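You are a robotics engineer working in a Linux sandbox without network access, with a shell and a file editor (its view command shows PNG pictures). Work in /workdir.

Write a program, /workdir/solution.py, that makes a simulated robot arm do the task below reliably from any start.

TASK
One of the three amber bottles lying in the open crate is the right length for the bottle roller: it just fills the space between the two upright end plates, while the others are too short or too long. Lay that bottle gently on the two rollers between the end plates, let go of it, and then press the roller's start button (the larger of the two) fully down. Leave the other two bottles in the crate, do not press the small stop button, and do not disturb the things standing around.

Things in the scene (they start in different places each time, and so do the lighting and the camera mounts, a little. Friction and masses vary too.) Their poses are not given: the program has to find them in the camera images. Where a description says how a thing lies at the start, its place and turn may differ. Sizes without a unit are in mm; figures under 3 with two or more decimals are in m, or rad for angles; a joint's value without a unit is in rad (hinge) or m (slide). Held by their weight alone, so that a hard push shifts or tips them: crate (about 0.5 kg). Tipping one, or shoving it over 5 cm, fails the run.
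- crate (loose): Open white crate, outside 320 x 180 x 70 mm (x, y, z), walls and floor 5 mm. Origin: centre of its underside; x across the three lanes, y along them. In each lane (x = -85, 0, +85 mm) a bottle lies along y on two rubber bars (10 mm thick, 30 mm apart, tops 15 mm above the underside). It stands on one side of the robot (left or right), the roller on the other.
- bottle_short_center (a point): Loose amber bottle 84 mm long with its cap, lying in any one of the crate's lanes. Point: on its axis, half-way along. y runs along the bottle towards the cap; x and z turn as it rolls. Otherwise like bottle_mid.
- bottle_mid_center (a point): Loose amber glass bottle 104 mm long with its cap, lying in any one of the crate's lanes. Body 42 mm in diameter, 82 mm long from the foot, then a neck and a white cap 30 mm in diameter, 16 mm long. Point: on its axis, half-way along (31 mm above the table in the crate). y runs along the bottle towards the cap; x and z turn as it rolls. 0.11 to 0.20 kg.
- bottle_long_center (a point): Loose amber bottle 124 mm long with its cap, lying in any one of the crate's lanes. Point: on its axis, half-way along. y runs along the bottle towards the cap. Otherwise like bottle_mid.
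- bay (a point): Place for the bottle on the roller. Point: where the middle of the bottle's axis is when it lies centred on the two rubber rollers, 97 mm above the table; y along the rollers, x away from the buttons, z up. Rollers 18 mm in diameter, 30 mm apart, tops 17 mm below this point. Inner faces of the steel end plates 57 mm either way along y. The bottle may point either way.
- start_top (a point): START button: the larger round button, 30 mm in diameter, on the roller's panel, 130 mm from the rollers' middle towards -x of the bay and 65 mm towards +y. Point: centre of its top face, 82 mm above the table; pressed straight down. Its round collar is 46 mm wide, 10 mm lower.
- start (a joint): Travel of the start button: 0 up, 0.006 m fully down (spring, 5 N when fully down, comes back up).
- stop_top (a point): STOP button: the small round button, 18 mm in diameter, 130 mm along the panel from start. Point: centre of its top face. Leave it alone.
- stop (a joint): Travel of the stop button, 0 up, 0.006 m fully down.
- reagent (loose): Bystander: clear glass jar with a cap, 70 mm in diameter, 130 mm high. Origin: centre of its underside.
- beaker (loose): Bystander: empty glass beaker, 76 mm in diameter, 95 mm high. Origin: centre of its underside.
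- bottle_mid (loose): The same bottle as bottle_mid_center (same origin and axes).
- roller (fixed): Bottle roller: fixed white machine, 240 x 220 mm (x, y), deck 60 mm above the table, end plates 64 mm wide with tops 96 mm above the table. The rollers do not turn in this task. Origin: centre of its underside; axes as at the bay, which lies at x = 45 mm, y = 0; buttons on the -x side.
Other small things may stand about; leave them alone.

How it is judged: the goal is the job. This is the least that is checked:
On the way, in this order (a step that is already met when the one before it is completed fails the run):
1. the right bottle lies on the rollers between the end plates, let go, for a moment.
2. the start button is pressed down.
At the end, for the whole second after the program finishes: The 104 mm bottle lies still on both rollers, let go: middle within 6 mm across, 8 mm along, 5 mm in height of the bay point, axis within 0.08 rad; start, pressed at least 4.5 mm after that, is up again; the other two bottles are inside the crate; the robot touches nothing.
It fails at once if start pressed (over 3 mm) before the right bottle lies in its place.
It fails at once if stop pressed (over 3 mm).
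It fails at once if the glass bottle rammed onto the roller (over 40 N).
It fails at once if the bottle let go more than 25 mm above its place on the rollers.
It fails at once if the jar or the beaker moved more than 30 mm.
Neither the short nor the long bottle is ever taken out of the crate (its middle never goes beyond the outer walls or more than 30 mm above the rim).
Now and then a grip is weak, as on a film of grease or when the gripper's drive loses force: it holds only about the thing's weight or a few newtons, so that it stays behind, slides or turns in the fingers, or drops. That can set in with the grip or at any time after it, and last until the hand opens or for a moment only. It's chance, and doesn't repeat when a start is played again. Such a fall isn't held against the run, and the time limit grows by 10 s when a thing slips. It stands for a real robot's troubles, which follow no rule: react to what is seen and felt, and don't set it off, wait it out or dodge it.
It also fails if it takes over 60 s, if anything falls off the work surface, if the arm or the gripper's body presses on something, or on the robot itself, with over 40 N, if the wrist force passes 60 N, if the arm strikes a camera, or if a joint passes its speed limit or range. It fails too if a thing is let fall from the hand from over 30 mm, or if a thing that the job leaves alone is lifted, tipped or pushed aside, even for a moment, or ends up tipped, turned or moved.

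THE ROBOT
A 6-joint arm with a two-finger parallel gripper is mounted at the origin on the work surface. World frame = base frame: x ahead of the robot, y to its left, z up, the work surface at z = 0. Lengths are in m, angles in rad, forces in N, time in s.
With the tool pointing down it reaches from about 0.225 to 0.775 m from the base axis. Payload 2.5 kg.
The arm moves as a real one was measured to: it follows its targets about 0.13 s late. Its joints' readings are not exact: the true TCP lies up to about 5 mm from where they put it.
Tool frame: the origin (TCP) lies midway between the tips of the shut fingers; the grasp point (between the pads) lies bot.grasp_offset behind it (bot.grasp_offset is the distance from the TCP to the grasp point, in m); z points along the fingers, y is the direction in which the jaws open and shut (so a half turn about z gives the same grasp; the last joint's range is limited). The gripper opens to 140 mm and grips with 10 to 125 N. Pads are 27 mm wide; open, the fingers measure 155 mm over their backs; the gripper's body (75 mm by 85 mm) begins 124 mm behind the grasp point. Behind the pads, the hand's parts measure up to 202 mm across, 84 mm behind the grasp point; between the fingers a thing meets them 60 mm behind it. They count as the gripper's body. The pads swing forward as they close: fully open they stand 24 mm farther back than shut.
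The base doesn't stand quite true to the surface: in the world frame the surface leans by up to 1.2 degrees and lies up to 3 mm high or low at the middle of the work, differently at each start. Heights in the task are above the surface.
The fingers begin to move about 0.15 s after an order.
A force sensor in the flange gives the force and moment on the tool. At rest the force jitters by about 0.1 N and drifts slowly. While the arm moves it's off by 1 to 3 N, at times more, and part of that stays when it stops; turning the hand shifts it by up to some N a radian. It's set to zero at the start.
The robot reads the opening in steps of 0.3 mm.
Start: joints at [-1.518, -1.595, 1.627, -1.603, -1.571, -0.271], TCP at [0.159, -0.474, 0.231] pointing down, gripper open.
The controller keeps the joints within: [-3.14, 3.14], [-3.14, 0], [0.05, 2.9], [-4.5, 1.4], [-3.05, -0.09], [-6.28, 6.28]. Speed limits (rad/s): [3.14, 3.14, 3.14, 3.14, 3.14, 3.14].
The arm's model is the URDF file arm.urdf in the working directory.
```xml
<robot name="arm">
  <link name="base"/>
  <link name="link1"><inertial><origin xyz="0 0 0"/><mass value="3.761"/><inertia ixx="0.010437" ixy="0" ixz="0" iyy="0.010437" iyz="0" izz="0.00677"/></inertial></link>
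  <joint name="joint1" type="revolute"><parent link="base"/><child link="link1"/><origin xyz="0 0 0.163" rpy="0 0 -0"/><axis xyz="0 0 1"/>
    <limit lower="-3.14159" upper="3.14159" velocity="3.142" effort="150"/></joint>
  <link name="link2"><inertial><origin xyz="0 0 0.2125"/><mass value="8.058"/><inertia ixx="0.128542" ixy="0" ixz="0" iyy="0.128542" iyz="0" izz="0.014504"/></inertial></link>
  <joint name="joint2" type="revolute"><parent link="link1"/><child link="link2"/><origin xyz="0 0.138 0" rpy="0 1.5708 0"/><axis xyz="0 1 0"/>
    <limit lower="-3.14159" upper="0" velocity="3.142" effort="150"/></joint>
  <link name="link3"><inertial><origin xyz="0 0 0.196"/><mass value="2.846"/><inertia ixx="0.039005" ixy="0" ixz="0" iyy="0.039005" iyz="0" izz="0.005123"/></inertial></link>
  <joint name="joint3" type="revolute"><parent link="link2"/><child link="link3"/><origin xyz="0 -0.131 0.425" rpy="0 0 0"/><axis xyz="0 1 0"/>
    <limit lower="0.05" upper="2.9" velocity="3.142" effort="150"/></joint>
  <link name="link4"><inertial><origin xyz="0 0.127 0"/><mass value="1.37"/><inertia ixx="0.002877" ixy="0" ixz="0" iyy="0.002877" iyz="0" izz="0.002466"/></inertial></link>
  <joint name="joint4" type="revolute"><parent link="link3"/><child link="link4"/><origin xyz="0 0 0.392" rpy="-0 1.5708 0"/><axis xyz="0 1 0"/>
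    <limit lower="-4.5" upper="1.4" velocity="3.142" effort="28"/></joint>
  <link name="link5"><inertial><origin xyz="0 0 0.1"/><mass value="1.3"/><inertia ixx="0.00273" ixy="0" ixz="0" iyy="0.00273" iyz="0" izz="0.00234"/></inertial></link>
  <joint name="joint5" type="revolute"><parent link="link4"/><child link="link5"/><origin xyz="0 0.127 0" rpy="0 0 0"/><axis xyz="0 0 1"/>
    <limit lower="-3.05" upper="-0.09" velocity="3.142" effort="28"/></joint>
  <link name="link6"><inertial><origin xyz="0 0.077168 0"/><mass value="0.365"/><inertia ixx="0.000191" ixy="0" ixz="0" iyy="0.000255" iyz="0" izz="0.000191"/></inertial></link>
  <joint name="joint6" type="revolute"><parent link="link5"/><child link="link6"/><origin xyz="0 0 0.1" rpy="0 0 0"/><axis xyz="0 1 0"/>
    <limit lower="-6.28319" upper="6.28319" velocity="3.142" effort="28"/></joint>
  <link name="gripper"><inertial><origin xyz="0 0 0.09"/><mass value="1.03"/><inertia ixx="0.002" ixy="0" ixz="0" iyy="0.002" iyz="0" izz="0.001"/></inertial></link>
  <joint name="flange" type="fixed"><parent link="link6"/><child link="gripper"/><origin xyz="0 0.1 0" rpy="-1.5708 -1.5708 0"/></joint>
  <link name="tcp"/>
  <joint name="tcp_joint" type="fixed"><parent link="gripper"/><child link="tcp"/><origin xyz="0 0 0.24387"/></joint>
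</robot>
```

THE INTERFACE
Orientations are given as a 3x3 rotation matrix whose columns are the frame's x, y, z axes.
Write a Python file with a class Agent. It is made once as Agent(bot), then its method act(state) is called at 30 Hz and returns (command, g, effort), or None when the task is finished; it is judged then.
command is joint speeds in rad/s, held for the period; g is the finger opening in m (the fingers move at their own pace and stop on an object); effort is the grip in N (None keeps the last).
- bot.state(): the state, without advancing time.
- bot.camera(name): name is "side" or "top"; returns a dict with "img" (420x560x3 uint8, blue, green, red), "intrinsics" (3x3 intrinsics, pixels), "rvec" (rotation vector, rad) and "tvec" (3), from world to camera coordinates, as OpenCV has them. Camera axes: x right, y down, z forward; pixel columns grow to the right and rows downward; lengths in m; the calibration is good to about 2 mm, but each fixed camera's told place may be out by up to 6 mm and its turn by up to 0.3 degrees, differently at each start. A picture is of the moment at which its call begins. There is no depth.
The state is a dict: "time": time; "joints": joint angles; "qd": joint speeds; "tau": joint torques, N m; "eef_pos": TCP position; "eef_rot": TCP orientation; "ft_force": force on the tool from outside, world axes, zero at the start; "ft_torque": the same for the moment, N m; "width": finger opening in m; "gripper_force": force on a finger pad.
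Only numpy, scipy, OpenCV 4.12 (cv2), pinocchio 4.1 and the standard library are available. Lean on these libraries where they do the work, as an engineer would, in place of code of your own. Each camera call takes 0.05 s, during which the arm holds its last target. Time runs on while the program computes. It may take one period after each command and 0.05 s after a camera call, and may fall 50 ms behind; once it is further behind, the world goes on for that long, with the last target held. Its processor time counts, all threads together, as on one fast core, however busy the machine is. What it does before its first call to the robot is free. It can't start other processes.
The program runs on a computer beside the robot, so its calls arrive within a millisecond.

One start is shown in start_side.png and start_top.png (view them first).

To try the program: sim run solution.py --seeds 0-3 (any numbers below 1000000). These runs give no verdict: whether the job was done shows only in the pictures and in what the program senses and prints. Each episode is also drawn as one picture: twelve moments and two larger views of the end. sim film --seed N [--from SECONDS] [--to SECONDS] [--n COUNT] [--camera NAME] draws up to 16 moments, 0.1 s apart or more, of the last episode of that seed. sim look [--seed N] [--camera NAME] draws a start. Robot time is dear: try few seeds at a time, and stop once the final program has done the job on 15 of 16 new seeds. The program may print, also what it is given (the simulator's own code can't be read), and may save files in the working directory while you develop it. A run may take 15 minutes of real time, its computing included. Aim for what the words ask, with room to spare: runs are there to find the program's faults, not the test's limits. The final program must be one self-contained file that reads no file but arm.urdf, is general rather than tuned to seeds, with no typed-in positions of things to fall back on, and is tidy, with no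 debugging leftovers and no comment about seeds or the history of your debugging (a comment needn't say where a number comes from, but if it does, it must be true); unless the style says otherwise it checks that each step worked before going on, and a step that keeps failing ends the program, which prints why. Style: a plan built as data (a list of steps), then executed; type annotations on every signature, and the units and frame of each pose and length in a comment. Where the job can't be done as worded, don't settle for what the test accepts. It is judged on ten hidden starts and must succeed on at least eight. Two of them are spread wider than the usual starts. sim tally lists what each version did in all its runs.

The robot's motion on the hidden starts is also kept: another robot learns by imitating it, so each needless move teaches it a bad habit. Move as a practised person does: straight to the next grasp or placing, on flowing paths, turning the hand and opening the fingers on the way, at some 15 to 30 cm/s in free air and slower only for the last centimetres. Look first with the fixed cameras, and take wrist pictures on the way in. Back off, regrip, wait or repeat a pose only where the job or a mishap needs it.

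View /workdir/start_side.png

View /workdir/start_top.png

```bash
cd /workdir; ls -la; sim --help; sim run --help; sim look --help; sim film --help; nproc; python3 -V
```

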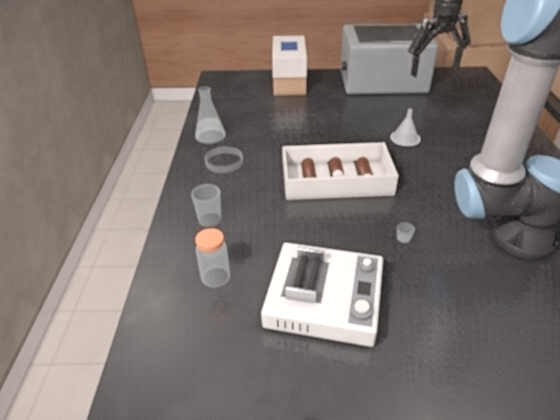

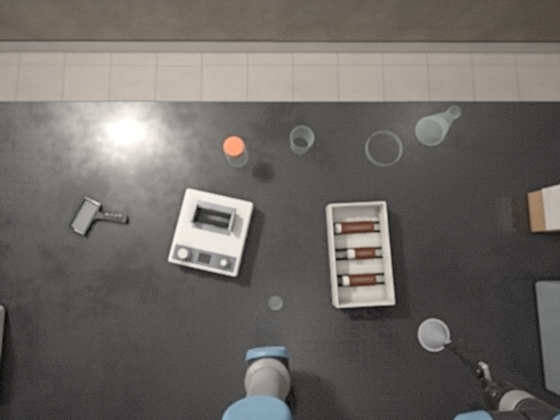

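```text
total 608
drwxr-xr-x  3 agent agent   4096 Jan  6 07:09 .
drwxr-xr-x 23 root  root    4096 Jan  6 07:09 ..
-rw-r--r--  1 agent agent   2854 Jan  1  1970 arm.urdf
drwxr-xr-x  2 agent agent   4096 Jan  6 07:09 pics
-rw-r--r--  1 agent agent 297693 Jan  1  1970 start_side.png
-rw-r--r--  1 agent agent 304523 Jan  1  1970 start_top.png
usage: sim [-h] {run,look,film,tally} ...

positional arguments:
  {run,look,film,tally}

options:
  -h, --help            show this help message and exit
usage: sim run [-h] [--seeds SEEDS] [--film] program

positional arguments:
  program

options:
  -h, --help     show this help message and exit
  --seeds SEEDS
  --film
usage: sim look [-h] [--seed SEED] [--camera CAMERA]

options:
  -h, --help       show this help message and exit
  --seed SEED
  --camera CAMERA
usage: sim film [-h] [--seed SEED] [--from START] [--to STOP] [--n N]
                [--camera CAMERA]

options:
  -h, --help       show this help message and exit
  --seed SEED
  --from START
  --to STOP
  --n N
  --camera CAMERA
4
Python 3.13.15
```

```bash
cd /workdir; mkdir -p dev data; cat > dev/grab.py <<'E'
import pickle, numpy as np, os, time
class Agent:
    def __init__(s, bot):
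        s.bot=bot
    def act(s, st):
        d={'state':st,'go':s.bot.grasp_offset}
        for n in('top','side'):
            d[n]=s.bot.camera(n)
        d['top2']=s.bot.camera('top')
        k=len(os.listdir('/workdir/data'))
        pickle.dump(d,open(f'/workdir/data/{time.time_ns()}.pkl','wb'))
        print(st, s.bot.grasp_offset, {n:{k:v for k,v in d[n].items() if k!='img'} for n in ('top','side')}, [a for a in dir(s.bot) if a[0]!='_'])
        return None
E
sim run dev/grab.py --seeds 0-1; ls data pics; sim look --seed 1; sim tally
```

```text
seed 0: ran (1.45 s)
  peaks (forces smoothed over 0.04 s; joint_speed as a share of its limit): {'wrist_N': 0.03, 'joint_speed': 0.0}
  printed:
    {'time': 0.0, 'joints': array([-1.5183  , -1.5945  ,  1.6272  , -1.6035  , -1.5708  , -0.271308]), 'qd': array([ 0.00061269, -0.00079545, -0.00161207, -0.0004152 , -0.00149397,
            0.00038653]), 'tau': array([-1.61150885e-01, -2.23446268e+01, -2.37306691e+01, -2.68409870e+00,
           -5.34759814e-03,  9.19033984e-03]), 'eef_pos': array([ 0.15909098, -0.47402375,  0.23119886]), 'eef_rot': array([[ 3.18175477e-01, -9.48031838e-01, -3.47540362e-06],
           [-9.48031838e-01, -3.18175477e-01, -3.86088606e-06],
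           [ 2.55445470e-06,  4.52323254e-06, -1.00000000e+00]]), 'ft_force': array([0., 0., 0.]), 'ft_torque': array([-9.06956475e-05, -1.27611674e-03,  7.71936285e-04]), 'gripper_force': 0.0, 'width': 0.140058} 0.0188 {'top': {'intrinsics': array([[366.93722861,   0.        , 275.26701339],
           [  0.        , 366.93722861, 205.27897432],
           [  0.        ,   0.        ,   1.        ]]), 'rvec': array([ 2.12532692, -2.14253624,  0.16194642]), 'tvec': array([-0.02053265,  0.63214825,  1.15025774])}, 'side': {'intrinsics': array([[462.21263449,   0.        , 285.34494167],
           [  0.        , 462.21263449, 212.86369838],
           [  0.        ,   0.        ,   1.        ]]), 'rvec': array([-0.01668785,  2.8339145 , -1.32343629]), 'tvec': array([0.62569472, 0.09002671, 1.18371794])}} ['PlanningError', 'camera', 'grasp_offset', 'state']
seed 1: ran (1.45 s)
  peaks (forces smoothed over 0.04 s; joint_speed as a share of its limit): {'wrist_N': 0.02, 'joint_speed': 0.0}
  printed:
    {'time': 0.0, 'joints': array([-1.5183  , -1.5945  ,  1.6272  , -1.6035  , -1.5708  , -0.271296]), 'qd': array([-0.00038437,  0.00024528, -0.00086017, -0.00024609,  0.00215948,
            0.00112789]), 'tau': array([ 4.16556193e-01, -2.28581999e+01, -2.36870469e+01, -2.65898540e+00,
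            5.24379603e-02,  2.14768285e-02]), 'eef_pos': array([ 0.15909098, -0.47402375,  0.23119886]), 'eef_rot': array([[ 3.18164101e-01, -9.48035656e-01, -3.47540362e-06],
           [-9.48035656e-01, -3.18164101e-01, -3.86088606e-06],
           [ 2.55450898e-06,  4.52320189e-06, -1.00000000e+00]]), 'ft_force': array([0., 0., 0.]), 'ft_torque': array([0.01479092, 0.00986004, 0.00557338]), 'gripper_force': 0.0, 'width': 0.140058} 0.0188 {'top': {'intrinsics': array([[366.93722861,   0.        , 275.26701339],
           [  0.        , 366.93722861, 205.27897432],
           [  0.        ,   0.        ,   1.        ]]), 'rvec': array([ 2.11984007, -2.16305225,  0.16228417]), 'tvec': array([0.00271473, 0.6291974 , 1.17561306])}, 'side': {'intrinsics': array([[462.21263449,   0.        , 285.34494167],
           [  0.        , 462.21263449, 212.86369838],
           [  0.        ,   0.        ,   1.        ]]), 'rvec': array([ 0.03943874,  2.83209061, -1.33158474]), 'tvec': array([0.6247167 , 0.05998513, 1.21092422])}} ['PlanningError', 'camera', 'grasp_offset', 'state']
2 run
data:
1799219505539411423.pkl
1799219505547725822.pkl

pics:
picture: /workdir/pics/look_1.png
version 1, dev/grab.py: 2 runs, on seeds 0-1; peak wrist force 0 N, highest fall 0 mm, largest shift of a thing to be left alone 0 mm
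The program as it stands hasn't run.
```

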